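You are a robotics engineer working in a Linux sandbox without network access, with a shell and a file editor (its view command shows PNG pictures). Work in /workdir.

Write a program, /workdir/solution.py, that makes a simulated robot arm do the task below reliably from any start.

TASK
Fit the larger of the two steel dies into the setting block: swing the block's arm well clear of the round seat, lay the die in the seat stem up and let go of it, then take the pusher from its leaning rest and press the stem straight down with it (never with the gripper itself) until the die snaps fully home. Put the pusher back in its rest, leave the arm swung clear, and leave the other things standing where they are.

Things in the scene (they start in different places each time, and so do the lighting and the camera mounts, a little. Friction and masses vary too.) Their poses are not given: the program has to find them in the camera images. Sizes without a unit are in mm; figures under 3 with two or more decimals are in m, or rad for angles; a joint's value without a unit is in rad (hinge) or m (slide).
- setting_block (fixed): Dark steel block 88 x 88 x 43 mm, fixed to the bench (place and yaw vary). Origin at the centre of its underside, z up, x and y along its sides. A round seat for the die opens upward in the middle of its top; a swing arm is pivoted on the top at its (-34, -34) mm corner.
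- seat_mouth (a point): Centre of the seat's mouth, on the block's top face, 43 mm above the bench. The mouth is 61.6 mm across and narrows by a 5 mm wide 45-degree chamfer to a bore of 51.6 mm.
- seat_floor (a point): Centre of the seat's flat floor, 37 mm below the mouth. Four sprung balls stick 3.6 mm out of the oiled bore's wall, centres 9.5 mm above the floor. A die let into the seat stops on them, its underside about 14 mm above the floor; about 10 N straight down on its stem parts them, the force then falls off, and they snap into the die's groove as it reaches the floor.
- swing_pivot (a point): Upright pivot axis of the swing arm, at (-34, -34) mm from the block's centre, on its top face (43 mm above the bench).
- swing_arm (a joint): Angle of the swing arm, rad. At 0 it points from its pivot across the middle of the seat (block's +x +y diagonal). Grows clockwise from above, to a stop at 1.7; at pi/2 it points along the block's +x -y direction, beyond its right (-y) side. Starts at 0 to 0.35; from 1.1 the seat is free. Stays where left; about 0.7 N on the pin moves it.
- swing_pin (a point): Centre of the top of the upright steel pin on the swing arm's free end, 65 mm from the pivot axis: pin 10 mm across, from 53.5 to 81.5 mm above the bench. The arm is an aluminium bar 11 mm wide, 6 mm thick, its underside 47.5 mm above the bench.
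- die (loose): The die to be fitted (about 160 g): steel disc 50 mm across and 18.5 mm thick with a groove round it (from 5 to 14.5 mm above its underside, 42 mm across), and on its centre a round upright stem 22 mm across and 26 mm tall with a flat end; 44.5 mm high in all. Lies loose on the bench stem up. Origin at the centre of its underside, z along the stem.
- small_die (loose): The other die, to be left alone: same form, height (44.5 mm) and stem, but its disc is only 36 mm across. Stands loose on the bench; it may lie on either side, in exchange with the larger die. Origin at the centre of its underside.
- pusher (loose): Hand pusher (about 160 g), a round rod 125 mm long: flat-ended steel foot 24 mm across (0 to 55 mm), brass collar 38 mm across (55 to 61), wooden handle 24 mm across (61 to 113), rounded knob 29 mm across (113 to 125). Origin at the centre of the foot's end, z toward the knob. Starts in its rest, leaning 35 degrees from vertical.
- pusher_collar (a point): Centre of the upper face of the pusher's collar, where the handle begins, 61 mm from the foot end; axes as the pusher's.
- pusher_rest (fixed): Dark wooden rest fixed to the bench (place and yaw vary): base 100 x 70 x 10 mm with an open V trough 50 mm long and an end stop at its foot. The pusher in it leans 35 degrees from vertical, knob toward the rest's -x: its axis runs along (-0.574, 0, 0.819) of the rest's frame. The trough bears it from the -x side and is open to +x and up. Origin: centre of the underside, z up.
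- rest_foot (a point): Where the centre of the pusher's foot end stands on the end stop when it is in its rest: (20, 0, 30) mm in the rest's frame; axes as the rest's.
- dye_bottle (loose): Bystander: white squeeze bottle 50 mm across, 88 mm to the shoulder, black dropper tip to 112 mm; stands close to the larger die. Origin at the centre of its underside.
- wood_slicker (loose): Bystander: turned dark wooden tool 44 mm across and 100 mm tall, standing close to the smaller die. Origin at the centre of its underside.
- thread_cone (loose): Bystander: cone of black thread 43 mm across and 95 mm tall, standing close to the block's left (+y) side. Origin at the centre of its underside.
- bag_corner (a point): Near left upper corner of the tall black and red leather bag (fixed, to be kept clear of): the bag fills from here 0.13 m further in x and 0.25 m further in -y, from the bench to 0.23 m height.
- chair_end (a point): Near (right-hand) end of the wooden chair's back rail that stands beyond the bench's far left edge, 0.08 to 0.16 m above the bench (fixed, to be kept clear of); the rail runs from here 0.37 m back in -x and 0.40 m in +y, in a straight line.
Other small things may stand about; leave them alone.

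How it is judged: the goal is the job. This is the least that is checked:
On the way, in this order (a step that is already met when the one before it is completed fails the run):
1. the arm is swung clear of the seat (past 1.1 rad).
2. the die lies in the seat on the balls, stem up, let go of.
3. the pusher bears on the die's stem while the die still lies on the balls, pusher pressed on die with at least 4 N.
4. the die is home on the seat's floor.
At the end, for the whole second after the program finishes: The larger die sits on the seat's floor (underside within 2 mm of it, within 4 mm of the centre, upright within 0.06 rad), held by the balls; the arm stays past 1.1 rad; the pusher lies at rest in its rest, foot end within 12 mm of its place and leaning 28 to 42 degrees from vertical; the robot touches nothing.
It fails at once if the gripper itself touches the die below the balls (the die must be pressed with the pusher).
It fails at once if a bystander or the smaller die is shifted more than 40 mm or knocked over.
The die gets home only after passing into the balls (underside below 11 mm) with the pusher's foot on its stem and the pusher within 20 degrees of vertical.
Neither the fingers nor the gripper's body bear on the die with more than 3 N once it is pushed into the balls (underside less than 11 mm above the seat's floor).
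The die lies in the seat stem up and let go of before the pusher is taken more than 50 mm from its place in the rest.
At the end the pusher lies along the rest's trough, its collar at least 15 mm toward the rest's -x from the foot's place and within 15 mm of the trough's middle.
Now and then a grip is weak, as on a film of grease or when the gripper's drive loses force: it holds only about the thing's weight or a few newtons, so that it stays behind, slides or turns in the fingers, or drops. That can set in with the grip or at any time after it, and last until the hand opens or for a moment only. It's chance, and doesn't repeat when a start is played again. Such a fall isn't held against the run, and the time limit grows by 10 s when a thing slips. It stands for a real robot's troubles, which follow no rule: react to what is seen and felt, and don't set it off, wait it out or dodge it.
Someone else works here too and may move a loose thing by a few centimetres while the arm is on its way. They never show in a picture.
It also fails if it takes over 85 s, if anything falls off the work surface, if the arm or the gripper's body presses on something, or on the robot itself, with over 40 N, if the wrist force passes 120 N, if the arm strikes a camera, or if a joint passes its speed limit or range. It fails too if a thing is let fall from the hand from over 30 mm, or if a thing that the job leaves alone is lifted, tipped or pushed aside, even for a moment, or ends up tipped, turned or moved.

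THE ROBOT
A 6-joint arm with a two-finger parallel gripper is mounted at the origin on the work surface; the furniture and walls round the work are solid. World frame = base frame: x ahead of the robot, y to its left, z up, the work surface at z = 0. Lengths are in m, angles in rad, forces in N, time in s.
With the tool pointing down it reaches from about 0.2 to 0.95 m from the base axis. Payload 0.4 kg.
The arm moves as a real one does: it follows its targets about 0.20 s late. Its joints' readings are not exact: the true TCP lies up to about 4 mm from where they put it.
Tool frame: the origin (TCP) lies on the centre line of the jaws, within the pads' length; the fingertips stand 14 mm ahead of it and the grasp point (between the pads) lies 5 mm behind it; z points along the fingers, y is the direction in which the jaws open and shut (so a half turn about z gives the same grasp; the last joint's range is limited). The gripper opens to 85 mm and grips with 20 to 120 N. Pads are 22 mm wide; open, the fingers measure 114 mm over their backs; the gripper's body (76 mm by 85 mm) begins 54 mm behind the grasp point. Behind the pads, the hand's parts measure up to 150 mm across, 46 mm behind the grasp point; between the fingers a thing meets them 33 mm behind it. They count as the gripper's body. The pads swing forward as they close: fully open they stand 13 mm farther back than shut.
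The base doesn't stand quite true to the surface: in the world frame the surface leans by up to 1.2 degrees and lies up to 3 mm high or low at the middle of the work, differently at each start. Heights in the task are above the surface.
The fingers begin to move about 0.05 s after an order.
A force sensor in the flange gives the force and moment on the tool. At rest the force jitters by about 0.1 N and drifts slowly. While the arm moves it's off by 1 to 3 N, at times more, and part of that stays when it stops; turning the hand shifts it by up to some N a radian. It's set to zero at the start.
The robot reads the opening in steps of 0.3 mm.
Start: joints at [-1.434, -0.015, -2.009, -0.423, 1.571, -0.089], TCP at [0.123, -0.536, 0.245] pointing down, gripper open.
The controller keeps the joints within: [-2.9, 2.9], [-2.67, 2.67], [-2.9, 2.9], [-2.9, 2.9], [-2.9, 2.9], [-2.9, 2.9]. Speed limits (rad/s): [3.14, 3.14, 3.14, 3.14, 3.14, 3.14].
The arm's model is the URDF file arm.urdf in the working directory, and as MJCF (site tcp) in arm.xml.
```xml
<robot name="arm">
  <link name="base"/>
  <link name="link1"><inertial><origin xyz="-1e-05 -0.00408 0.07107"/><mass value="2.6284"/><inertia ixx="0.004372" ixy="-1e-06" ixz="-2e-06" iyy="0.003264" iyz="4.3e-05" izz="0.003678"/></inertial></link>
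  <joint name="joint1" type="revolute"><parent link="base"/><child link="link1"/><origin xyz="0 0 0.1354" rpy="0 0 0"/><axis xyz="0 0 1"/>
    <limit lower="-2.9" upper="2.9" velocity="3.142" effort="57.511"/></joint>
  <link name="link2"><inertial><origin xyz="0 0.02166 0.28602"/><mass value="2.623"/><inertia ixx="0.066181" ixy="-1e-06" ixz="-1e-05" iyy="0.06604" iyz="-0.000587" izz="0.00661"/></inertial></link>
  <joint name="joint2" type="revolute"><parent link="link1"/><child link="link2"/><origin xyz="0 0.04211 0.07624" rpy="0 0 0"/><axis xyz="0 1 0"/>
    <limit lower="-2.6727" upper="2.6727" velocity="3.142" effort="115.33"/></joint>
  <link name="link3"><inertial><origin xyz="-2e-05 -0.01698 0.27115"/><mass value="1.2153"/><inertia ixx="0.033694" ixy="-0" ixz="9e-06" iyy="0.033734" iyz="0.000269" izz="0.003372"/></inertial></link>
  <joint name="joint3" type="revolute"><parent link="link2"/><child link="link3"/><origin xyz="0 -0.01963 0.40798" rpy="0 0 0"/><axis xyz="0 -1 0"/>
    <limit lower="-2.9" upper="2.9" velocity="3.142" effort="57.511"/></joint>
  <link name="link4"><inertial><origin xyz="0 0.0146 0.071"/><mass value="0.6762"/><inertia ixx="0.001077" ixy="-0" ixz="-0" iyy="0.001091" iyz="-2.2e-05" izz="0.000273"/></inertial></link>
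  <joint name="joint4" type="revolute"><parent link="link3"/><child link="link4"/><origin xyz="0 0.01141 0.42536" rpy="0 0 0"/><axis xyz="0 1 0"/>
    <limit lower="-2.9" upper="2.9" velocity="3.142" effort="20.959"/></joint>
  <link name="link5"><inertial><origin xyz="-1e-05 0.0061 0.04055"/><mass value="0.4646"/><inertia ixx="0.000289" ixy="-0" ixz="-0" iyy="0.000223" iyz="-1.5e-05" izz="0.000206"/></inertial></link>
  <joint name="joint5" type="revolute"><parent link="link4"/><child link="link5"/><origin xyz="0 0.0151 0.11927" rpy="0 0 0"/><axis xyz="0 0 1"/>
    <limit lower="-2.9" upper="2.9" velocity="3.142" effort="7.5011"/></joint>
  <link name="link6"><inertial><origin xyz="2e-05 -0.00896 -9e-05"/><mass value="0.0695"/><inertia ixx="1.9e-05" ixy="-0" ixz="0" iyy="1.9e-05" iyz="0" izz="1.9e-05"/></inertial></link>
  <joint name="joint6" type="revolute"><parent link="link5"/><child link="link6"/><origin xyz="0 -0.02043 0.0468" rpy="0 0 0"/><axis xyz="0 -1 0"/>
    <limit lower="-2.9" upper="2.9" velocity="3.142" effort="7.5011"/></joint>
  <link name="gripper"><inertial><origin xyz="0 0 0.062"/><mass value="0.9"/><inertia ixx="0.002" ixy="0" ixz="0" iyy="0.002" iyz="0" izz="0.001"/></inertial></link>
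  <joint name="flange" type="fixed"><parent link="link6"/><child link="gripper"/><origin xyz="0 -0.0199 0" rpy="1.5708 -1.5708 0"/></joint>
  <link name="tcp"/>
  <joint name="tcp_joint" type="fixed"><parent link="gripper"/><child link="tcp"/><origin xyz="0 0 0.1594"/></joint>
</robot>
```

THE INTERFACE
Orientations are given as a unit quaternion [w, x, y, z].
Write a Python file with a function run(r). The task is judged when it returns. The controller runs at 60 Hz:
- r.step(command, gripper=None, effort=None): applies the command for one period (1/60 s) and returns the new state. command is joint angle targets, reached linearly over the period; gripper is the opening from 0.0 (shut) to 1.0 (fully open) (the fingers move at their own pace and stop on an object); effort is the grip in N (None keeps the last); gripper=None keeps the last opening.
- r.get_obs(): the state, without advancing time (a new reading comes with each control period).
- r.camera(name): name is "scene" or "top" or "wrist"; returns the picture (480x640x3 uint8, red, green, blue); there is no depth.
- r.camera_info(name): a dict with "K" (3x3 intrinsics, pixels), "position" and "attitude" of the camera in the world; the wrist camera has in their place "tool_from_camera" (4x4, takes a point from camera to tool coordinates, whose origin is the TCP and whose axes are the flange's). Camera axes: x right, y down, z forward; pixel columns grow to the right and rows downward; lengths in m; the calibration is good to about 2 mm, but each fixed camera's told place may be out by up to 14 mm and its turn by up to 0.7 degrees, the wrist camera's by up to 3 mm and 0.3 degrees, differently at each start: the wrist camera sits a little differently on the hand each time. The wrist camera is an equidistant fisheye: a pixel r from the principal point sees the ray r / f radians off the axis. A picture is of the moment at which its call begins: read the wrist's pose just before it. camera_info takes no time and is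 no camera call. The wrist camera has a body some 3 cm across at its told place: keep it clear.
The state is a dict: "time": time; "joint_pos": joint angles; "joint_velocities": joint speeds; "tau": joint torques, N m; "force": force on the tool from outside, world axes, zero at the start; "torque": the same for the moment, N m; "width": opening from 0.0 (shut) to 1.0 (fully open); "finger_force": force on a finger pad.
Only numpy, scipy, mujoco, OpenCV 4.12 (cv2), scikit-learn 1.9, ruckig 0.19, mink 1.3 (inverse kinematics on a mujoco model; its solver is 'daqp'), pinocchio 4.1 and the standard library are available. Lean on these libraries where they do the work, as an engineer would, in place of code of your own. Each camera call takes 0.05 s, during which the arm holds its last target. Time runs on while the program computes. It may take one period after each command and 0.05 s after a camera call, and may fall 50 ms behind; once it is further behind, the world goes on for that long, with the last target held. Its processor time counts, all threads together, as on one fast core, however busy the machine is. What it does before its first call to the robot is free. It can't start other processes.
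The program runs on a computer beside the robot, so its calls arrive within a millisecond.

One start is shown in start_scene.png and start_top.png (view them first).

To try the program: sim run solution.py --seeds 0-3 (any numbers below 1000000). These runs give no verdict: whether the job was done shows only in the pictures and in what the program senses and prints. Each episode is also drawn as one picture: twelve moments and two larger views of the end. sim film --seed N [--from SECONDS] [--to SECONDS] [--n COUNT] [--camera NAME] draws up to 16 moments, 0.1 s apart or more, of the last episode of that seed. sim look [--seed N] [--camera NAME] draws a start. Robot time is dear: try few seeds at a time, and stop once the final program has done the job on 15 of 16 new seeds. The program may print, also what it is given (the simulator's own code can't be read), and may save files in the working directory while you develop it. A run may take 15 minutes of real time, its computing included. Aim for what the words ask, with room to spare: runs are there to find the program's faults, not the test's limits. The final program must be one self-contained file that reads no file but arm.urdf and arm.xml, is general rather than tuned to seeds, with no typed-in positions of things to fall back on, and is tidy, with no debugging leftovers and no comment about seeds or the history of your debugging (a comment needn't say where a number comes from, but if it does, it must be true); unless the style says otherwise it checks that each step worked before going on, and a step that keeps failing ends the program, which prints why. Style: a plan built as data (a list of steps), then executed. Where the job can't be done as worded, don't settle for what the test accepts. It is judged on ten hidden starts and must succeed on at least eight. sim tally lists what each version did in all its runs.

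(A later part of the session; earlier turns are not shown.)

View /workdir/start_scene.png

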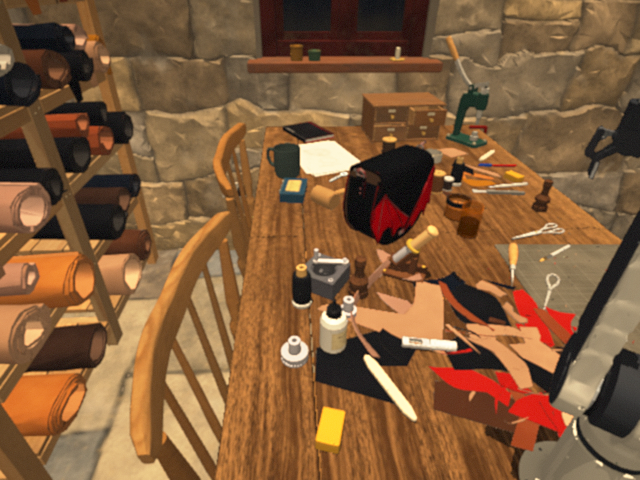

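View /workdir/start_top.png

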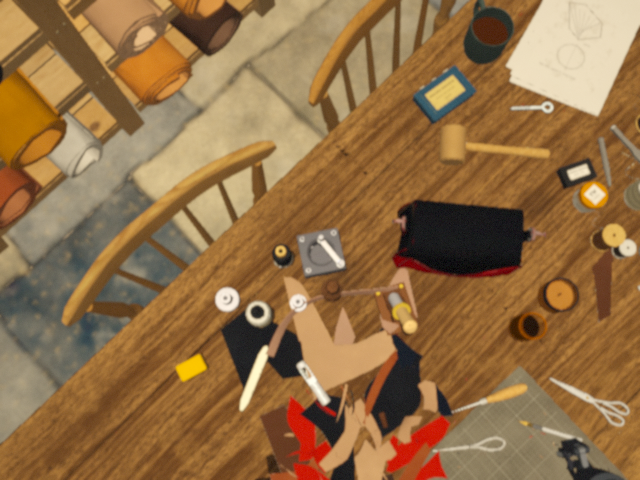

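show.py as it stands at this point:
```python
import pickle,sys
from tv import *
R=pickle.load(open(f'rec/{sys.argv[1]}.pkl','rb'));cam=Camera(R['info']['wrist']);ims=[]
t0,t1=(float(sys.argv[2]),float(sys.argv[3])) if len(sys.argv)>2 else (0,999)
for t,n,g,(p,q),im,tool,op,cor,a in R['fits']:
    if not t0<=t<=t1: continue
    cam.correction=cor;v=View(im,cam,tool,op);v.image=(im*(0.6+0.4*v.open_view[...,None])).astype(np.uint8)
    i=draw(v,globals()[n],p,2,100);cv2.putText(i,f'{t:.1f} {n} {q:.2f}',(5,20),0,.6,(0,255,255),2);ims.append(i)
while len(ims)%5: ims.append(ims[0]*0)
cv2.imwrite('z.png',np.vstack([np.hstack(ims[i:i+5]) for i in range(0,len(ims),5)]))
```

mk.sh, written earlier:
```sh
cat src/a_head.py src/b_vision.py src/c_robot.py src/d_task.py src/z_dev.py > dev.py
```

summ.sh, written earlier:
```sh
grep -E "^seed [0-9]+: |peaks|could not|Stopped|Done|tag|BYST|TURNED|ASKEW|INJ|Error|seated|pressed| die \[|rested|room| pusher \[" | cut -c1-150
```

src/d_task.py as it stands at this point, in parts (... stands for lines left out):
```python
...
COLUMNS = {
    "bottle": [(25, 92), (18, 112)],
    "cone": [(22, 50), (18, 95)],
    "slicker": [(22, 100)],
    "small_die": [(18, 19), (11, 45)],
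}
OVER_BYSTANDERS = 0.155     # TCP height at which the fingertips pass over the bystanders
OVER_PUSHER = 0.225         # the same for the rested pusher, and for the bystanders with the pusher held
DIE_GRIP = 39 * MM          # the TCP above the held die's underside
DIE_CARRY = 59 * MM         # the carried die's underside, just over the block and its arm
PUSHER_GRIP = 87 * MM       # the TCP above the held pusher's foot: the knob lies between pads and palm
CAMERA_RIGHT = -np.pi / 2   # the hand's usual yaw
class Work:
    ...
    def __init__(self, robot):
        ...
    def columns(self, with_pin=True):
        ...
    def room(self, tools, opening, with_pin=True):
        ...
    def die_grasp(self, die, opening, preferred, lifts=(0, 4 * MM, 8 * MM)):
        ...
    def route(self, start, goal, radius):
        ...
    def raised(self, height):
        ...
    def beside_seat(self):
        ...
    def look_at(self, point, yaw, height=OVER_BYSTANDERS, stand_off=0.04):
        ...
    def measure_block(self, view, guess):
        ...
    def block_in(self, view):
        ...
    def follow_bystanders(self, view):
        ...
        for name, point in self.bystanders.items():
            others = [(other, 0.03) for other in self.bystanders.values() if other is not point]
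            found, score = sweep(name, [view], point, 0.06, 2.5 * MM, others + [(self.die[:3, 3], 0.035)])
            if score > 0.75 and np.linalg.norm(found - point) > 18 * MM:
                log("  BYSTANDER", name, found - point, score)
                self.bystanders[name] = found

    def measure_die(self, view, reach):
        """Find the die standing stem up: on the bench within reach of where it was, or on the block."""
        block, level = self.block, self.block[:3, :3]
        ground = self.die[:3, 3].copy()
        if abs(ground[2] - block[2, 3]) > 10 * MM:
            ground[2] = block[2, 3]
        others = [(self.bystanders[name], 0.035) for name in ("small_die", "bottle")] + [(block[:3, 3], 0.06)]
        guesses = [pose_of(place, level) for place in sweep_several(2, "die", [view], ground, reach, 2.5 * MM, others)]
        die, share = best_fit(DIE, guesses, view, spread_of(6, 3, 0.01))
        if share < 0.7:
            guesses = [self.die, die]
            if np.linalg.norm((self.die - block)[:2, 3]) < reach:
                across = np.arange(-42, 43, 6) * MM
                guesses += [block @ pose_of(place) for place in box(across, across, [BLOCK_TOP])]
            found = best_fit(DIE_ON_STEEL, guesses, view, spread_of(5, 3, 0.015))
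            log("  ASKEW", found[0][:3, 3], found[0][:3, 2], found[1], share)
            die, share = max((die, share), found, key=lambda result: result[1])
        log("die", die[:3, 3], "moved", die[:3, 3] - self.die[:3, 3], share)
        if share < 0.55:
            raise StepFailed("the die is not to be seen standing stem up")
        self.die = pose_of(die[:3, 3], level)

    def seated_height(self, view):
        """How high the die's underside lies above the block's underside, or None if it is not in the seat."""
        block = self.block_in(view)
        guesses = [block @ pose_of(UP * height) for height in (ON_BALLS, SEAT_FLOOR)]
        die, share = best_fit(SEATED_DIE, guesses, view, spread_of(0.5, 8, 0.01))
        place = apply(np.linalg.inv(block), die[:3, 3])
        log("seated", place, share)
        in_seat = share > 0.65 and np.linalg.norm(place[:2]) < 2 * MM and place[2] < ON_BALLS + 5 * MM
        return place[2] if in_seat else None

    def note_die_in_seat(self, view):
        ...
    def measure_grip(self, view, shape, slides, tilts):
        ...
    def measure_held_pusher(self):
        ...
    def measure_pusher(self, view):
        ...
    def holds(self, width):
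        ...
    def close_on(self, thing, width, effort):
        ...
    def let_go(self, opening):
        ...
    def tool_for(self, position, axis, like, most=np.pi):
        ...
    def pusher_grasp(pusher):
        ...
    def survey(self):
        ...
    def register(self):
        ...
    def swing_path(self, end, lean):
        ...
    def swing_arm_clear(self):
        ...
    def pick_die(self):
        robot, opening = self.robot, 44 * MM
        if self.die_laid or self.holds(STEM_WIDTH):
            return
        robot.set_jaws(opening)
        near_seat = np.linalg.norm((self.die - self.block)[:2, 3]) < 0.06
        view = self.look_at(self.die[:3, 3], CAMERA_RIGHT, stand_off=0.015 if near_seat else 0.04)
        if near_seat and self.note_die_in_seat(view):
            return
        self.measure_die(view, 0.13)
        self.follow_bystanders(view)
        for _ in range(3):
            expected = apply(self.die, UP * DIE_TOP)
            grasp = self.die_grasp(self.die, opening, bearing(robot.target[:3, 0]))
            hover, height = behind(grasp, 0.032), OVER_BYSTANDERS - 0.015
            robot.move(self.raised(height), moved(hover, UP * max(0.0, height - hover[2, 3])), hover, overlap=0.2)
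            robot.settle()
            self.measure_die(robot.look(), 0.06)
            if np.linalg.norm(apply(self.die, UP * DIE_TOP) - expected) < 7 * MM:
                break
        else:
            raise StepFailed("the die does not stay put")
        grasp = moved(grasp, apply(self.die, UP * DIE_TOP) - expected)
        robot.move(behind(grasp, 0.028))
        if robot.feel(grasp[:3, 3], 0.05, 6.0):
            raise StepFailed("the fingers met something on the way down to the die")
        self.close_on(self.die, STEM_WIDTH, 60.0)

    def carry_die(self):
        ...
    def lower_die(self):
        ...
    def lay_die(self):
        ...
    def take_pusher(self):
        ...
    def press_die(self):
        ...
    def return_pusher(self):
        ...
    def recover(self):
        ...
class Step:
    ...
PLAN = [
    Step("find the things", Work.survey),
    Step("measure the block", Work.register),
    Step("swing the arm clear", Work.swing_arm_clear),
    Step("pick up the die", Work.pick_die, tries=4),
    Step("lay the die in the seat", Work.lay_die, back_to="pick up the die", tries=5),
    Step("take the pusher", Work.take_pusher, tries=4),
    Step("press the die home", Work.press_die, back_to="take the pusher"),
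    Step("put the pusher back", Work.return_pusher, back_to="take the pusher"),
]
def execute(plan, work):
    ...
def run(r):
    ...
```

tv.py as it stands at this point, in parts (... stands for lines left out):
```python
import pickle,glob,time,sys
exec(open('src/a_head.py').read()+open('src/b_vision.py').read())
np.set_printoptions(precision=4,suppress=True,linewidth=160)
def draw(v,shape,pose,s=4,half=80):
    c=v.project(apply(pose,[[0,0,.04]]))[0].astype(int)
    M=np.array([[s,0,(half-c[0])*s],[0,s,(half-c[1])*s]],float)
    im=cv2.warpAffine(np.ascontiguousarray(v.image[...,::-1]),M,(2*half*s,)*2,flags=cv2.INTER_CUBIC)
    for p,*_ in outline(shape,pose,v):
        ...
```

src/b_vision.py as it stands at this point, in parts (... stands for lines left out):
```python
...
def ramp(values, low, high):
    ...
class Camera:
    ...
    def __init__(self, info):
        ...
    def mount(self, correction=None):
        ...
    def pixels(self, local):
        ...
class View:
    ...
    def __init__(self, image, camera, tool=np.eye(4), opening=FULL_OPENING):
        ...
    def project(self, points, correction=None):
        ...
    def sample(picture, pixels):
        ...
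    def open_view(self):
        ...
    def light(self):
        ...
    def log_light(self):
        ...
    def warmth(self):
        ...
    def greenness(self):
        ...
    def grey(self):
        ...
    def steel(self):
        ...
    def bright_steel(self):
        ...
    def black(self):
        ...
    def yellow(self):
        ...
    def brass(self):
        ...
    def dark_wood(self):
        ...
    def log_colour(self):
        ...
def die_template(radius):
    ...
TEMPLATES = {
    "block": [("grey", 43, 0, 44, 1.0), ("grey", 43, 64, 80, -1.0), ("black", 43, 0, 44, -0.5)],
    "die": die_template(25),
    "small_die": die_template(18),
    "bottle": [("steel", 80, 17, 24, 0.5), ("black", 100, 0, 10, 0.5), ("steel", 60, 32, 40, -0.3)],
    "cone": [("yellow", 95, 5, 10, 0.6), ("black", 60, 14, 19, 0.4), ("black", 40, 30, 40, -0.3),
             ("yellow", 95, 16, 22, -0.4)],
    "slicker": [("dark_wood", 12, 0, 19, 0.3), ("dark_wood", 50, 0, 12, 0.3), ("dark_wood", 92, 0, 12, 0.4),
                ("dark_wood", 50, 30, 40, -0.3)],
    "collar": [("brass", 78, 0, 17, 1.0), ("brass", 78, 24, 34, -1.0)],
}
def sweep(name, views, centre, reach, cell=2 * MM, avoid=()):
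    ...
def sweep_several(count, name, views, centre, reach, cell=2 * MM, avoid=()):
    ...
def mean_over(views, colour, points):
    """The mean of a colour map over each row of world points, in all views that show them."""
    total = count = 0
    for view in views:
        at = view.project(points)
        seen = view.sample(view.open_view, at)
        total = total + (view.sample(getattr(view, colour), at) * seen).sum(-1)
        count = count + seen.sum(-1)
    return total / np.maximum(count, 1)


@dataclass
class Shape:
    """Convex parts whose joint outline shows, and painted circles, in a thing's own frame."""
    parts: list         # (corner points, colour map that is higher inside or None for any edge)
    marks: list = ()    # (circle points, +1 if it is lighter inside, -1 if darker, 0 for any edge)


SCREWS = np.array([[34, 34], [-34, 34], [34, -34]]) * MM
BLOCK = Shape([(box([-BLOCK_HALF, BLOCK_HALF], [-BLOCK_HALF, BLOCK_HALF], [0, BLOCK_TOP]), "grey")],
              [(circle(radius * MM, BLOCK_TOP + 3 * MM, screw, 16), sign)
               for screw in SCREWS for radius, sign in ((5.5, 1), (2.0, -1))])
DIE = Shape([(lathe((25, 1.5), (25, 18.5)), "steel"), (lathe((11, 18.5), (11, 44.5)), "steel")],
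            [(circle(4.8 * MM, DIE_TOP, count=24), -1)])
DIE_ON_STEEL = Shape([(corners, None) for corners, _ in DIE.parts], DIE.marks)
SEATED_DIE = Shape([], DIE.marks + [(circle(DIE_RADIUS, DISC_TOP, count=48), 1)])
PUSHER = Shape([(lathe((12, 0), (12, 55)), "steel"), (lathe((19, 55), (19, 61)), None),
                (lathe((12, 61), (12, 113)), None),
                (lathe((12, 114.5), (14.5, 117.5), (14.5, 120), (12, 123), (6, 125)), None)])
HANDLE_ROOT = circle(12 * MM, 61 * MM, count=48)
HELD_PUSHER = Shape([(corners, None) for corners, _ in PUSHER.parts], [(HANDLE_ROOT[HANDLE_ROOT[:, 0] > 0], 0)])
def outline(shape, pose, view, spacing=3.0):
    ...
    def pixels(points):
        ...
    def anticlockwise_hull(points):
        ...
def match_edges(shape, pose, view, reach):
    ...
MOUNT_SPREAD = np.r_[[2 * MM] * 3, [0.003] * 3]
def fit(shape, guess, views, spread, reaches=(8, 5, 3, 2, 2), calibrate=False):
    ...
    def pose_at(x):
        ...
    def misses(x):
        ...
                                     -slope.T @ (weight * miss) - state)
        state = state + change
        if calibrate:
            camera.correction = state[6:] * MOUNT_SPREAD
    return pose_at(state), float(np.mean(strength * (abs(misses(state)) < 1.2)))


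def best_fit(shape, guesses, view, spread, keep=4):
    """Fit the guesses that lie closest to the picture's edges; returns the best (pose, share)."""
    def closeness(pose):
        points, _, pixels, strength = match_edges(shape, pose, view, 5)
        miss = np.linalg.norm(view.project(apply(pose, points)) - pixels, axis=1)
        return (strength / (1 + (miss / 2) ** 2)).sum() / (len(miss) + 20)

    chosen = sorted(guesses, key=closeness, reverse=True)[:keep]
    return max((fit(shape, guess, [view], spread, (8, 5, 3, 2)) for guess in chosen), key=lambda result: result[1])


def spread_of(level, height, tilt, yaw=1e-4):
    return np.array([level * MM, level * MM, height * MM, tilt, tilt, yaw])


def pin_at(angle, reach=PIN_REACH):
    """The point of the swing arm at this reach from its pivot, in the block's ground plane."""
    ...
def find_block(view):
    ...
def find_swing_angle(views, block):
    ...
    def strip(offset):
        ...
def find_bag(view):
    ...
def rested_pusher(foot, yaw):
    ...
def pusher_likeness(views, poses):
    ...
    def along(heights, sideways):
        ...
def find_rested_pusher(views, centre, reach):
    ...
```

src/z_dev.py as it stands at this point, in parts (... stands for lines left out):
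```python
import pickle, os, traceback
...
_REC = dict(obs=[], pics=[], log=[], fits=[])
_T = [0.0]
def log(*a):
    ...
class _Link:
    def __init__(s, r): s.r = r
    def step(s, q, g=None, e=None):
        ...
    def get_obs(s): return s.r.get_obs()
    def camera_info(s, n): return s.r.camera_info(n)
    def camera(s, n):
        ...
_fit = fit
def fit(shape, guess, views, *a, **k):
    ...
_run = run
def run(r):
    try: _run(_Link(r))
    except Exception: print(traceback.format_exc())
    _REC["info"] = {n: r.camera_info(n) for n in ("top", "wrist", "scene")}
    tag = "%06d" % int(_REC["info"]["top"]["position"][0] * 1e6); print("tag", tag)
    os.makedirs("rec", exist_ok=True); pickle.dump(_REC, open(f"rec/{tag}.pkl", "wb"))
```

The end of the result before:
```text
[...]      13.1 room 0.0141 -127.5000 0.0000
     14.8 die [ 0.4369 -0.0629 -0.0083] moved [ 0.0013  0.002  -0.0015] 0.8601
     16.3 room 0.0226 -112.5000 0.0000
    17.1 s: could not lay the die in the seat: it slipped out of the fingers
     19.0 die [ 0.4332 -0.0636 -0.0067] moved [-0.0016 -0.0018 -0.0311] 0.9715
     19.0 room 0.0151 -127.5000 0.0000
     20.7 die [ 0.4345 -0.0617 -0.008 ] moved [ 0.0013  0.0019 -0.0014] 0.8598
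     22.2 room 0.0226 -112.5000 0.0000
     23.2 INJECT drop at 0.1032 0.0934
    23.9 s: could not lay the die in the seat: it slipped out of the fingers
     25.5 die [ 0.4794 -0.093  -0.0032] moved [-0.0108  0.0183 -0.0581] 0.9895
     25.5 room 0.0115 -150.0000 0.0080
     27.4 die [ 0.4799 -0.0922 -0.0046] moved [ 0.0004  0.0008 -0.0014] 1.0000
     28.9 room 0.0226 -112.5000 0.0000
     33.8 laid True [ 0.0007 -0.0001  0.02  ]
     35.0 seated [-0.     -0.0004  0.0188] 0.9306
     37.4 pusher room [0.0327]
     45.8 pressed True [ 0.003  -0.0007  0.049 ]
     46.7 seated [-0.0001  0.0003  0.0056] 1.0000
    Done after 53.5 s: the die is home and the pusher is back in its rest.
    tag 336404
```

```bash
cd /workdir; python show.py 276729 12 21
```

View /workdir/z.png

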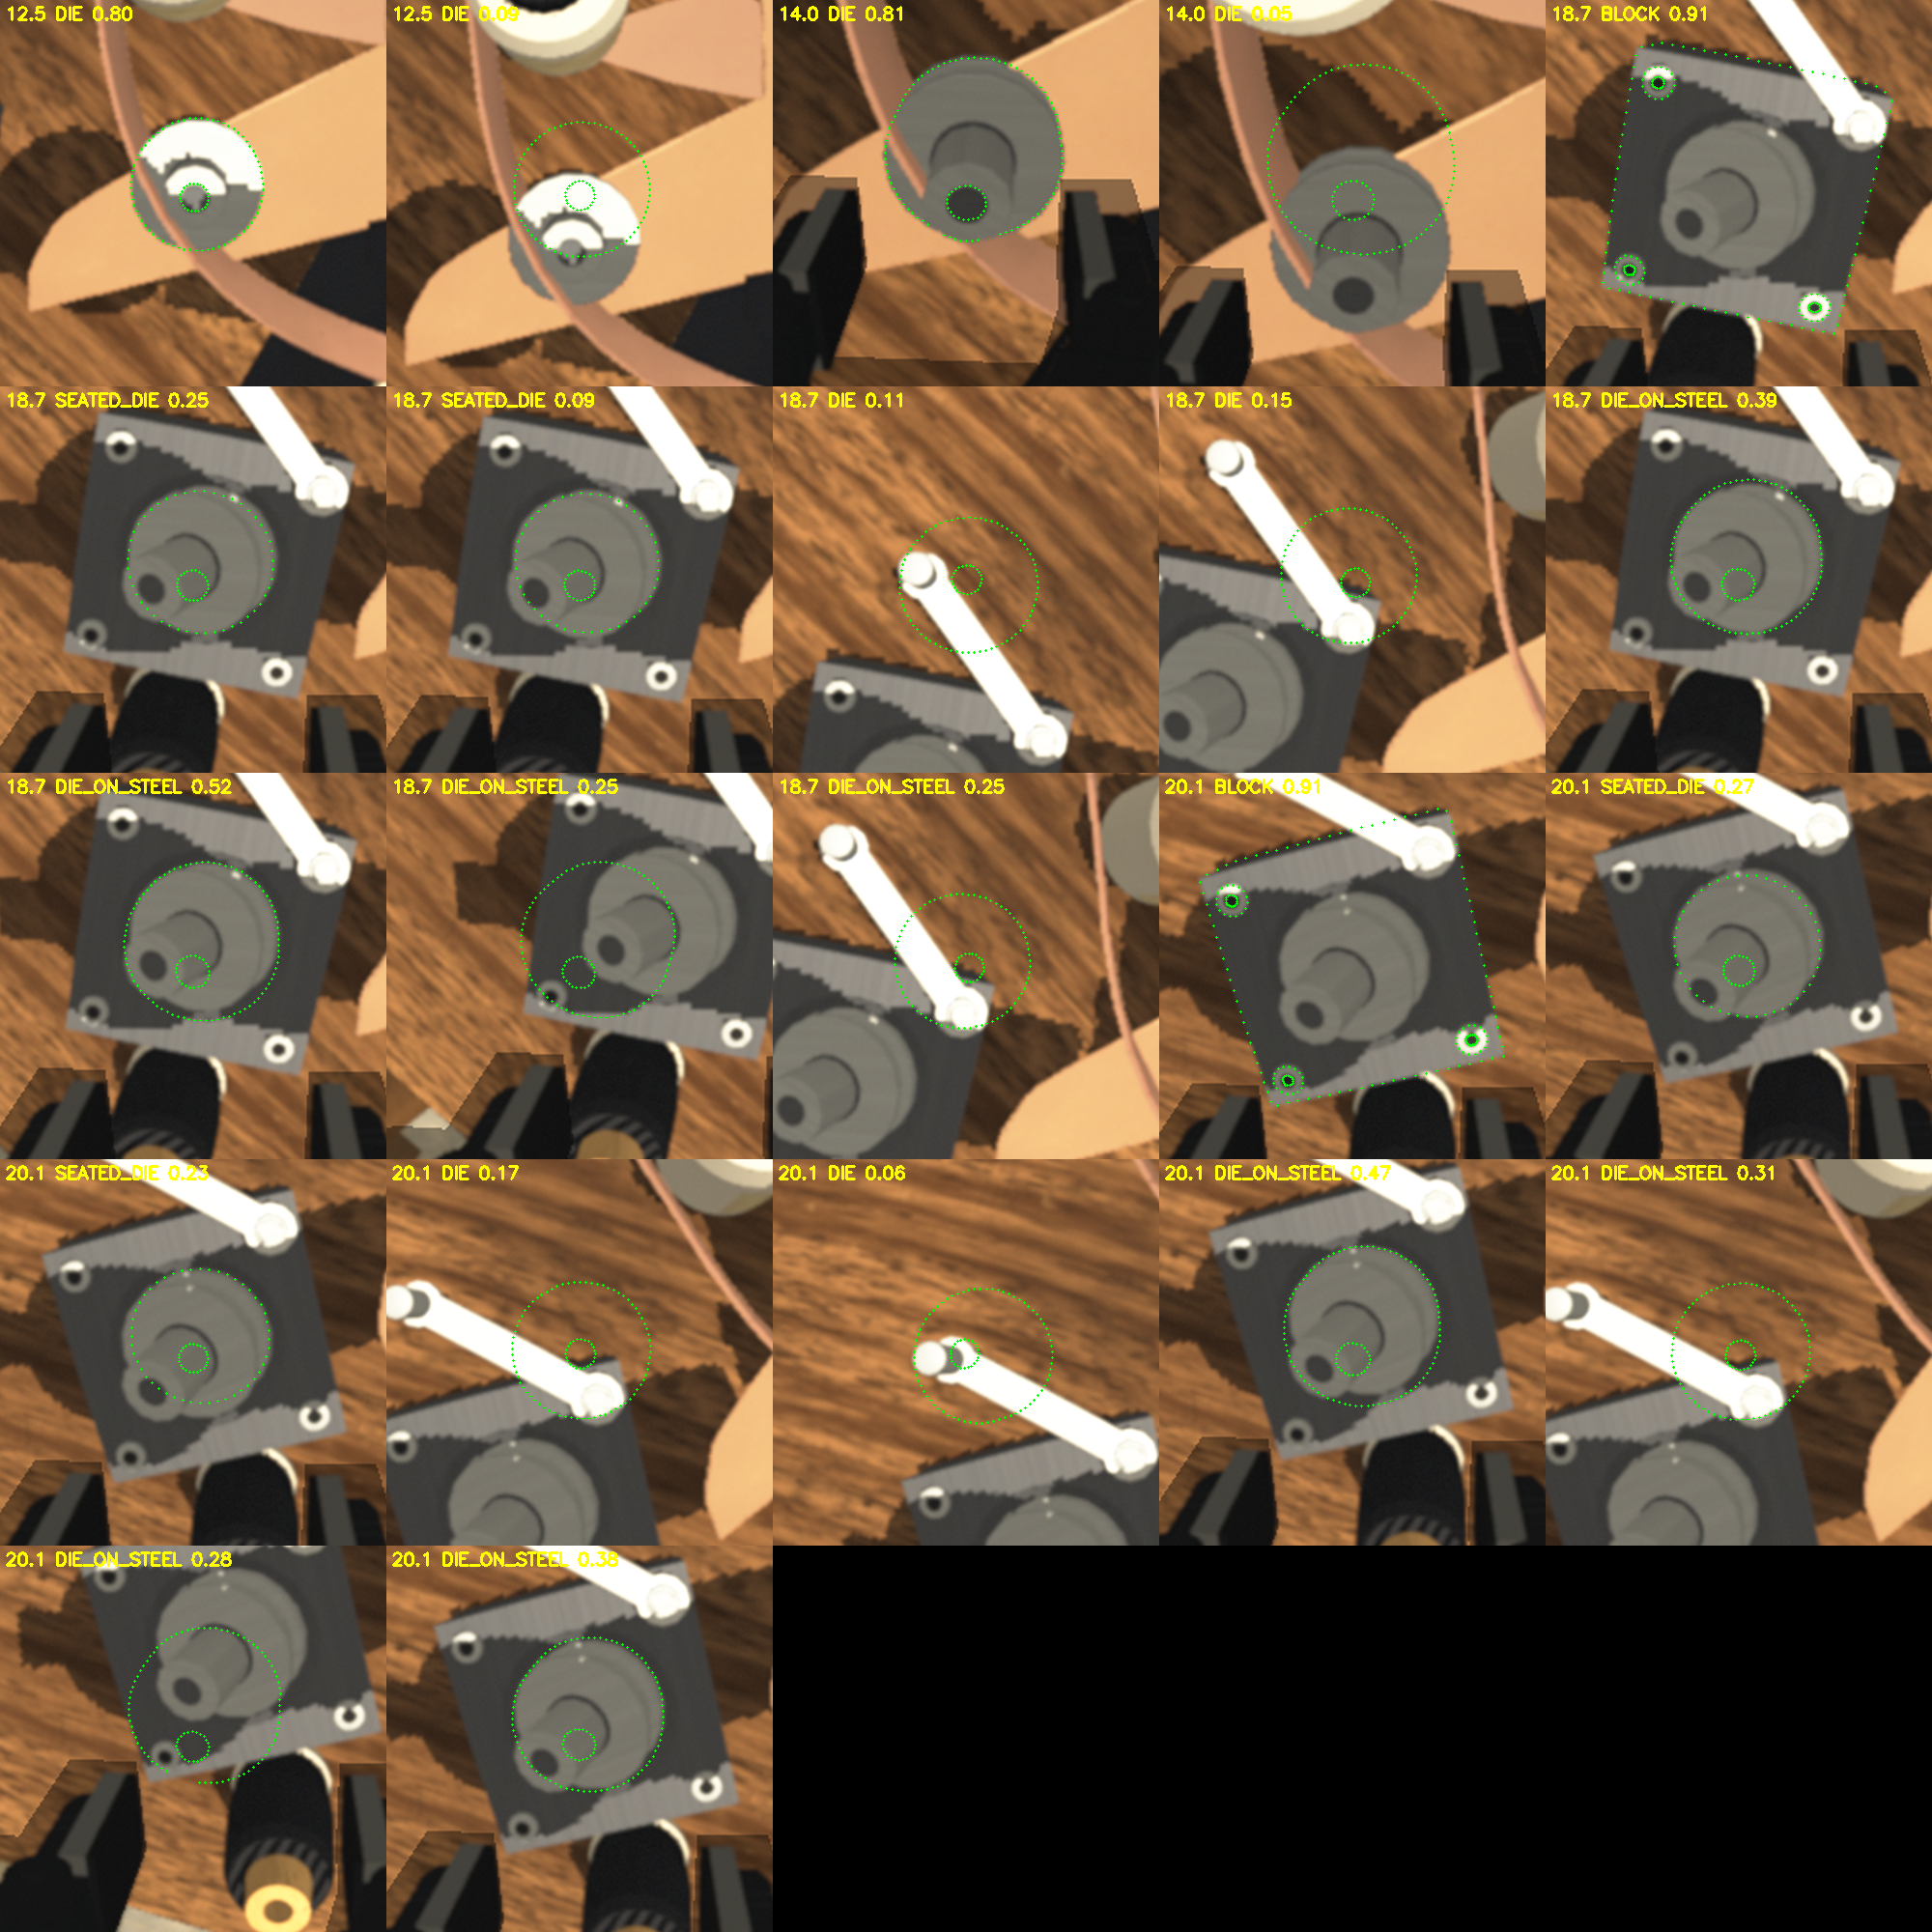

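```bash
cd /workdir; python - <<'E'
s=open('src/d_task.py').read()
i=s.index('    def measure_die');j=s.index('    def seated_height')
s=s[:i]+'''    def measure_die(self, view, reach, height_spread):
        """Find the die stem up: on the bench within reach of where it was, on the block, or askew in its mouth."""
        block, level = self.block, self.block[:3, :3]
        ground = self.die[:3, 3].copy()
        if abs(ground[2] - block[2, 3]) > 10 * MM:
            ground[2] = block[2, 3]
        others = [(self.bystanders[name], 0.035) for name in ("small_die", "bottle")] + [(block[:3, 3], 0.06)]
        guesses = [pose_of(place, level) for place in sweep_several(2, "die", [view], ground, reach, 2.5 * MM, others)]
        fits = [best_fit(DIE, guesses, view, spread_of(6, height_spread, 0.01))]
        if fits[0][1] < 0.7:
            fits.append(best_fit(DIE_ON_STEEL, [self.die, fits[0][0]], view, spread_of(5, 3, 0.02)))
        if max(share for _, share in fits) < 0.7 and np.linalg.norm((self.die - block)[:2, 3]) < reach:
            across = np.arange(-42, 43, 6) * MM
            on_top = [block @ pose_of(place) for place in box(across, across, [BLOCK_TOP])]
            askew = [block @ pose_of(UP * height * MM, turn(lean)) @ pose_of(-UP * DISC_TOP / 2)
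                     for height in (40, 47) for tilt in (0.2, 0.35, 0.5, 0.65) for lean in circle(tilt, 0, count=20)]
            fits.append(best_fit(DIE_ON_STEEL, on_top, view, spread_of(5, 3, 0.02)))
            fits.append(best_fit(DIE_ON_STEEL, askew, view, spread_of(3, 3, 0.08)))
        spotted = [result for result in fits if closeness(STEM_SPOT, result[0], view) > 0.15]
        die, share = max(spotted, key=lambda result: result[1], default=(None, 0.0))
        log("die", [(f[0][:3, 3], f[0][:3, 2], round(f[1], 2), round(closeness(STEM_SPOT, f[0], view), 2)) for f in fits[1:]], share, closeness(STEM_SPOT, fits[0][0], view))
        if share < 0.55:
            raise StepFailed("the die is not to be seen standing stem up")
        log("die", die[:3, 3], "moved", die[:3, 3] - self.die[:3, 3], share)
        self.die = die if angle_between(die[:3, 2], UP) > 0.08 else pose_of(die[:3, 3], level)

'''+s[j:]
s=s.replace("self.measure_die(view, 0.13)","self.measure_die(view, 0.13, 3.0)").replace("self.measure_die(robot.look(), 0.06)","self.measure_die(robot.look(), 0.06, 0.6)")
open('src/d_task.py','w').write(s)
s=open('src/b_vision.py').read()
i=s.index('def best_fit');j=s.index('def spread_of')
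s=s[:i]+'''def closeness(shape, pose, view):
    """How closely, from 0 toward 1, the shape at this pose lies on the picture's edges."""
    points, _, pixels, strength = match_edges(shape, pose, view, 5)
    miss = np.linalg.norm(view.project(apply(pose, points)) - pixels, axis=1)
    return float((strength / (1 + (miss / 2) ** 2)).sum() / (len(miss) + 20))


def best_fit(shape, guesses, view, spread, keep=4):
    """Fit the guesses that lie closest to the picture's edges; returns the best (pose, share)."""
    chosen = sorted(guesses, key=lambda guess: closeness(shape, guess, view), reverse=True)[:keep]
    return max((fit(shape, guess, [view], spread, (8, 5, 3, 2)) for guess in chosen), key=lambda result: result[1])


'''+s[j:]
s=s.replace('''DIE_ON_STEEL = Shape''','''STEM_SPOT = Shape([], DIE.marks)
DIE_ON_STEEL = Shape''')
open('src/b_vision.py','w').write(s)
E
sed -i 's/cut -c1-150/cut -c1-260/' summ.sh
sh mk.sh; for p in "18 0.085" "18 0.095"; do set -- $p; (cat dev.py src/z_inj.py; echo "DROP_AT=$2") > inj.py; sim run inj.py --seeds $1 > o$1.txt; sh summ.sh < o$1.txt | grep -vE " pusher \[|trough|rested";  done
```

```text
seed 18: ran (47.51 s, 0.68 s of it while the program computed)
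  peaks (forces smoothed over 0.04 s; joint_speed as a share of its limit): {'wrist_N': 24.6, 'joint_speed': 0.57}
      4.6 swing room [0.0112 0.0106 0.01   0.0096 0.0112 0.0105 0.0099 0.0095]
     12.6 die [] 0.7922 0.4332
     12.6 die [ 0.4222 -0.083  -0.0036] moved [-0.0017  0.0011 -0.0051] 0.7922
     12.6 room 0.0254 -90.0000 0.0000
     14.0 die [] 0.7593 0.5109
     14.0 die [ 0.4221 -0.0811 -0.0041] moved [-0.0001  0.0019 -0.0005] 0.7593
     15.5 room 0.0230 -90.0000 0.0000
     16.6 INJECT drop at 0.0833 0.0998
    17.2 s: could not lay the die in the seat: it slipped out of the fingers
     18.6 seated [-0.      0.      0.0043] 0.0909
     18.6 die [(array([ 0.5076, -0.1212,  0.0008]), array([-0.0007,  0.0042,  1.    ]), 0.24, 0.23), (array([ 0.5218, -0.0631,  0.0438]), array([-0.0141,  0.0012,  0.9999]), 0.97, 0.54), (array([ 0.5519, -0.0845,  0.0401]), array([-0.0842,  0.1823,  0.9796]), 
     18.6 die [ 0.5218 -0.0631  0.0438] moved [-0.0187  0.0193 -0.0174] 0.9703
     18.6 room 0.0268 -105.0000 0.0000
     20.3 die [(array([ 0.5217, -0.0628,  0.0435]), array([-0.0091,  0.0042,  0.9999]), 0.98, 0.54)] 0.9831 0.2960
     20.3 die [ 0.5217 -0.0628  0.0435] moved [-0.0001  0.0003 -0.0003] 0.9831
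     21.7 room 0.0229 -105.0000 0.0000
     25.9 laid True [0.0006 0.0002 0.0191]
     27.1 seated [ 0.0003 -0.0004  0.0186] 0.9722
     29.7 pusher room [0.0555]
     38.2 pressed True [ 0.0031 -0.0001  0.052 ]
     39.0 seated [0.0005 0.0001 0.0055] 0.9364
    Done after 46.2 s: the die is home and the pusher is back in its rest.
    tag 276729
seed 18: ran (25.33 s, 2.4 s of it while the program computed)
  peaks (forces smoothed over 0.04 s; joint_speed as a share of its limit): {'wrist_N': 2.59, 'joint_speed': 0.57}
      4.7 swing room [0.0112 0.0106 0.01   0.0096 0.0112 0.0105 0.0099 0.0095]
     12.7 die [] 0.8022 0.4306
     12.7 die [ 0.4222 -0.083  -0.0036] moved [-0.0017  0.0011 -0.0051] 0.8022
     12.7 room 0.0255 -90.0000 0.0000
     14.2 die [] 0.7593 0.5084
     14.2 die [ 0.4221 -0.0812 -0.0041] moved [-0.0001  0.0018 -0.0005] 0.7593
     15.7 room 0.0229 -90.0000 0.0000
     16.7 INJECT drop at 0.0935 0.0996
    17.4 s: could not lay the die in the seat: it slipped out of the fingers
     18.6 seated [ 0.     -0.0001  0.0042] 0.1255
     18.6 die [(array([ 0.4302, -0.044 ,  0.0037]), array([ 0.0019, -0.0024,  1.    ]), 0.47, 0.07), (array([ 0.5224, -0.0474,  0.0462]), array([-0.0055, -0.0005,  1.    ]), 0.28, 0.12), (array([ 0.5533, -0.0849,  0.0331]), array([-0.2624,  0.2637,  0.9282]), 
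    18.6 s: could not pick up the die: the die is not to be seen standing stem up
     20.0 seated [ 0.0002 -0.0001  0.0203] 0.1043
     20.0 die [(array([ 0.4315, -0.0442,  0.0052]), array([-0.0005, -0.0016,  1.    ]), 0.48, 0.06), (array([ 0.5827, -0.1085,  0.0438]), array([-0.0083, -0.0022,  1.    ]), 0.24, 0.08), (array([ 0.5514, -0.0833,  0.0329]), array([0.1448, 0.1766, 0.9736]), 0.2
    20.0 s: could not pick up the die: the die is not to be seen standing stem up
     21.8 seated [-0.     -0.      0.0046] 0.1338
     21.8 die [(array([ 0.4277, -0.0453,  0.0024]), array([-0.0012, -0.0006,  1.    ]), 0.51, 0.02), (array([ 0.5257, -0.0343,  0.0454]), array([-0.0112,  0.0034,  0.9999]), 0.25, 0.05), (array([ 0.551 , -0.0853,  0.0335]), array([0.0876, 0.3626, 0.9278]), 0.2
    21.8 s: could not pick up the die: the die is not to be seen standing stem up
     23.3 seated [ 0.0001 -0.      0.0047] 0.1279
     23.3 die [(array([ 0.4303, -0.044 ,  0.0039]), array([-0.0076, -0.0045,  1.    ]), 0.5, 0.05), (array([ 0.5866, -0.0957,  0.0438]), array([ 0.0018, -0.0088,  1.    ]), 0.27, 0.2), (array([ 0.5516, -0.091 ,  0.0338]), array([-0.0863,  0.6353,  0.7675]), 0.
    23.3 s: could not pick up the die: the die is not to be seen standing stem up
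    Stopped: 'pick up the die' failed 4 times, last because the die is not to be seen standing stem up.
    tag 276729
```

```bash
cd /workdir; python - <<'E'
s=open('src/z_dev.py').read()
s=s.replace('''    _REC["info"] = {''','''    _REC["end_top"] = r.camera("top")
    _REC["info"] = {''')
open('src/z_dev.py','w').write(s)
s=open('src/d_task.py').read()
import re
s=re.sub(r'        log\("die", \[\(f.*\n','',s)
open('src/d_task.py','w').write(s)
E
cat > chk.py <<'E'
from tv import *
import re
ims=[]
for tag in re.findall(r'tag (\d+)',open(sys.argv[1]).read()):
    R=pickle.load(open(f'rec/{tag}.pkl','rb'));a,b=R['pics'][0][2],R['end_top']
    d=np.clip(abs(cv2.blur(a,(2,2)).astype(int)-cv2.blur(b,(2,2)))*3,0,255).astype(np.uint8)
    ims.append(np.vstack([cv2.resize(x[200:350,195:435,::-1],None,fx=1.6,fy=1.6,interpolation=cv2.INTER_CUBIC) for x in (b,d)]))
while len(ims)%5: ims.append(ims[0]*0)
cv2.imwrite('z.png',np.vstack([np.hstack(ims[i:i+5]) for i in range(0,len(ims),5)]))
E
sh mk.sh; sim run dev.py --seeds 23-32 > out2.txt; sh summ.sh < out2.txt | grep -vE "trough|pusher room|seated|tag" | cut -c1-135; python chk.py out2.txt
```

View /workdir/z.png

```text
seed 23: ran (45.18 s, 0.49 s of it while the program computed)
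  peaks (forces smoothed over 0.04 s; joint_speed as a share of its limit): {'wrist_N': 22.42, 'joint_speed': 0.59}
      4.5 swing room [0.0171 0.017  0.0169 0.0168 0.0171 0.017  0.0168 0.0167]
     12.8 die [ 0.433  -0.0766 -0.0002] moved [-0.0004  0.0004 -0.0026] 0.9792
     12.8 room 0.0175 -82.5000 0.0000
     14.2 die [ 0.4327 -0.0755 -0.0005] moved [-0.0003  0.001  -0.0003] 0.8333
     15.7 room 0.0242 -82.5000 0.0000
     22.4 laid False [-0.0007  0.001   0.018 ]
     26.2 pusher [-0.0001  0.0038 -0.0015] 35.2958 0.7321
     35.2 pressed True [0.0031 0.0008 0.0455]
     39.4   TURNED? [ 0.0005 -0.0003  0.0869] [-0.021  -0.0032 -0.9998] 0.7335
     42.2 rested True [ 0.0031  0.0013 -0.0027]
     43.5 pusher [0.0019 0.0015 0.0024] 39.2190 0.7752
    Done after 43.5 s: the die is home and the pusher is back in its rest.
seed 24: ran (44.6 s, 0.67 s of it while the program computed)
  peaks (forces smoothed over 0.04 s; joint_speed as a share of its limit): {'wrist_N': 22.98, 'joint_speed': 0.71}
      4.6 swing room [0.0147 0.0139 0.013  0.0125 0.0147 0.0138 0.0129 0.0123]
     13.1 die [0.4435 0.121  0.0004] moved [-0.0049 -0.0008  0.0016] 1.0000
     13.1 room 0.0189 -75.0000 0.0000
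     14.5 die [ 0.4431  0.1219 -0.0003] moved [-0.0003  0.0009 -0.0007] 0.9806
     16.0 room 0.0181 -135.0000 0.0000
     19.7   TURNED? [-0.0009 -0.0004  0.0414] [ 0.0022  0.007  -1.    ] 0.8797
     22.9 laid True [0.0005 0.0001 0.0188]
     26.8 pusher [-0.0059 -0.002  -0.003 ] 35.3728 0.5210
     35.5 pressed True [ 0.0029 -0.0007  0.052 ]
     41.8 rested True [ 0.0007 -0.0002  0.0003]
     43.2 pusher [ 0.0024  0.0021 -0.0031] 36.0583 0.7184
    Done after 43.2 s: the die is home and the pusher is back in its rest.
seed 25: ran (46.02 s, 0.18 s of it while the program computed)
  peaks (forces smoothed over 0.04 s; joint_speed as a share of its limit): {'wrist_N': 23.61, 'joint_speed': 0.65}
      4.3 swing room [-0.0215 -0.0141 -0.006  -0.0002 -0.0178 -0.0098 -0.0011  0.0051]
     13.4 die [ 0.4214  0.1275 -0.0023] moved [ 0.0007 -0.0031 -0.002 ] 1.0000
     13.4 room 0.0169 -112.5000 0.0000
     15.1 die [ 0.4213  0.1287 -0.0025] moved [-0.0002  0.0012 -0.0001] 1.0000
     16.5 room 0.0238 -112.5000 0.0000
     24.9 laid False [-0.0001  0.0007  0.0194]
     28.5 pusher [-0.0002  0.0015  0.0005] 34.7654 0.8408
     37.0 pressed True [ 0.0031 -0.0003  0.0493]
     43.2 rested True [ 0.0007 -0.0005  0.0003]
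     44.6 pusher [ 0.0003 -0.0005  0.0001] 35.4623 0.8473
    Done after 44.6 s: the die is home and the pusher is back in its rest.
seed 26: ran (44.73 s, 0.28 s of it while the program computed)
  peaks (forces smoothed over 0.04 s; joint_speed as a share of its limit): {'wrist_N': 22.7, 'joint_speed': 0.59}
      4.6 swing room [0.0005 0.009  0.0184 0.0191 0.0055 0.0144 0.0193 0.019 ]
     13.2 die [ 0.4239 -0.0717 -0.005 ] moved [-0.0023 -0.0039 -0.0026] 0.9053
     13.2 room 0.0150 -90.0000 0.0000
     14.7 die [ 0.4243 -0.0686 -0.0075] moved [ 0.0005  0.0031 -0.0026] 0.7761
     16.2 room 0.0242 -90.0000 0.0000
     23.6 laid False [-0.0004  0.002   0.0197]
     27.3 pusher [ 0.0033  0.003  -0.0022] 35.3788 0.8246
     35.7 pressed True [0.0008 0.0002 0.048 ]
     42.1 rested True [ 0.0004 -0.0003  0.0001]
     43.3 pusher [ 0.      0.     -0.0001] 35.6511 0.8107
    Done after 43.3 s: the die is home and the pusher is back in its rest.
seed 27: ran (41.79 s, 0.29 s of it while the program computed)
  peaks (forces smoothed over 0.04 s; joint_speed as a share of its limit): {'wrist_N': 21.94, 'joint_speed': 0.58}
      4.5 swing room [0.0099 0.0171 0.019  0.0185 0.0134 0.0197 0.0189 0.0184]
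     12.8 die [ 0.4468 -0.0778 -0.0019] moved [ 0.0001  0.0035 -0.0018] 0.9789
     12.8 room 0.0227 -105.0000 0.0000
     14.3 die [ 0.4475 -0.0763 -0.0047] moved [ 0.0007  0.0015 -0.0028] 0.8540
     15.8 room 0.0231 -105.0000 0.0000
     20.6 laid False [0.0002 0.0004 0.0185]
     24.4 pusher [-0.0023  0.004  -0.0049] 35.1586 0.5865
     32.9 pressed True [ 0.003  -0.0003  0.0502]
     39.1 rested True [0.0007 0.0001 0.0005]
     40.4 pusher [ 0.0011  0.0011 -0.0011] 35.5758 0.6167
    Done after 40.4 s: the die is home and the pusher is back in its rest.
seed 28: ran (45.11 s, 0.38 s of it while the program computed)
  peaks (forces smoothed over 0.04 s; joint_speed as a share of its limit): {'wrist_N': 23.19, 'joint_speed': 0.71}
      4.8 swing room [0.0137 0.0137 0.0137 0.0137 0.0137 0.0137 0.0137 0.0137]
     13.2 die [0.4291 0.1213 0.0006] moved [-0.0023  0.0003 -0.0007] 1.0000
     13.2 room 0.0249 -90.0000 0.0000
     14.8 die [ 0.4289  0.1218 -0.0001] moved [-0.0002  0.0005 -0.0007] 0.9706
     16.3 room 0.0242 -90.0000 0.0000
     22.6 laid True [ 0.0008 -0.0004  0.0201]
     26.5 pusher [-0.0037  0.0021 -0.0043] 35.6314 0.7846
     35.5 pressed True [0.0031 0.     0.0485]
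     42.2 rested True [0.0007 0.0001 0.0003]
     43.7 pusher [ 0.0008  0.0015 -0.0007] 36.3315 0.8402
    Done after 43.7 s: the die is home and the pusher is back in its rest.
seed 29: ran (43.83 s, 0.25 s of it while the program computed)
  peaks (forces smoothed over 0.04 s; joint_speed as a share of its limit): {'wrist_N': 23.2, 'joint_speed': 0.74}
      4.5 swing room [0.0069 0.0069 0.0069 0.0069 0.0069 0.0069 0.0069 0.0069]
     13.2 die [ 0.4103  0.0973 -0.0025] moved [ 0.0002  0.005  -0.0021] 0.9338
     13.2 room 0.0250 -112.5000 0.0000
     14.8 die [ 0.41    0.0979 -0.0031] moved [-0.0002  0.0006 -0.0006] 0.9907
     16.2 room 0.0180 -127.5000 0.0000
     22.5 laid True [ 0.0007 -0.      0.0201]
     26.3 pusher [0.0005 0.0055 0.    ] 35.3672 0.8118
     34.8 pressed True [ 0.003  -0.0002  0.049 ]
     41.1 rested True [ 0.0005 -0.0004  0.0003]
     42.4 pusher [ 0.0005  0.0002 -0.0004] 35.6532 0.7243
    Done after 42.4 s: the die is home and the pusher is back in its rest.
seed 30: ran (43.23 s, 0.28 s of it while the program computed)
  peaks (forces smoothed over 0.04 s; joint_speed as a share of its limit): {'wrist_N': 22.91, 'joint_speed': 0.74}
      4.5 swing room [0.0141 0.0201 0.0196 0.0193 0.0187 0.0201 0.0196 0.0193]
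     13.1 die [ 0.4611  0.0937 -0.0047] moved [ 0.0012  0.0038 -0.0022] 0.9368
     13.1 room 0.0168 -97.5000 0.0000
     14.6 die [ 0.4608  0.0942 -0.0054] moved [-0.0003  0.0005 -0.0007] 0.8598
     16.1 room 0.0177 -105.0000 0.0000
     22.2 laid True [ 0.0005 -0.0004  0.0206]
     25.8 pusher [ 0.0013  0.0025 -0.004 ] 35.6191 0.8284
     34.3 pressed True [ 0.0029 -0.0009  0.0479]
     40.5 rested True [0.0007 0.0002 0.0005]
     41.8 pusher [ 0.001   0.0007 -0.0006] 36.0918 0.8495
    Done after 41.8 s: the die is home and the pusher is back in its rest.
seed 31: ran (42.49 s, 0.12 s of it while the program computed)
  peaks (forces smoothed over 0.04 s; joint_speed as a share of its limit): {'wrist_N': 23.45, 'joint_speed': 0.57}
      4.5 swing room [-0.001   0.0067  0.0132  0.0131  0.003   0.0113  0.0132  0.013 ]
     12.9 die [ 0.4278 -0.0663 -0.0047] moved [-0.0018  0.0061 -0.0054] 0.9579
     12.9 room 0.0129 -90.0000 0.0000
     14.3 die [ 0.4278 -0.0647 -0.0053] moved [ 0.0001  0.0016 -0.0007] 0.7920
     15.8 room 0.0228 -112.5000 0.0000
     21.0 laid False [0.0001 0.0002 0.0183]
     24.8 pusher [-0.0034  0.0041 -0.0039] 35.6990 0.6884
     33.4 pressed True [ 0.003  -0.0006  0.0514]
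     39.7 rested True [ 0.0009 -0.      0.0005]
     41.1 pusher [ 0.0014  0.0021 -0.0018] 36.4573 0.7819
    Done after 41.1 s: the die is home and the pusher is back in its rest.
seed 32: ran (45.08 s, 0.28 s of it while the program computed)
  peaks (forces smoothed over 0.04 s; joint_speed as a share of its limit): {'wrist_N': 24.03, 'joint_speed': 0.73}
      4.6 swing room [0.0205 0.0202 0.0199 0.0197 0.0205 0.0202 0.0198 0.0196]
     12.9 die [ 0.468   0.1261 -0.0002] moved [ 0.0049  0.0001 -0.0018] 0.9878
     12.9 room 0.0155 -75.0000 0.0000
     14.5 die [ 0.4674  0.1267 -0.0007] moved [-0.0005  0.0006 -0.0006] 0.9714
     16.0 room 0.0242 -75.0000 0.0000
     22.3 laid True [0.0005 0.0003 0.0191]
     26.2 pusher [-0.0005  0.0027 -0.0036] 35.6086 0.5957
     30.8   TURNED? [-0.004  -0.0001  0.0872] [ 0.0419  0.0054 -0.9991] 0.7996
     35.3 pressed True [ 0.003  -0.0018  0.0425]
     39.5   TURNED? [-0.0173 -0.0013  0.086 ] [ 0.1949  0.0055 -0.9808] 0.7317
     42.4 rested True [ 0.0034  0.0022 -0.0048]
     43.7 pusher [ 0.0012  0.0015 -0.0015] 36.7417 0.5586
    Done after 43.7 s: the die is home and the pusher is back in its rest.
```

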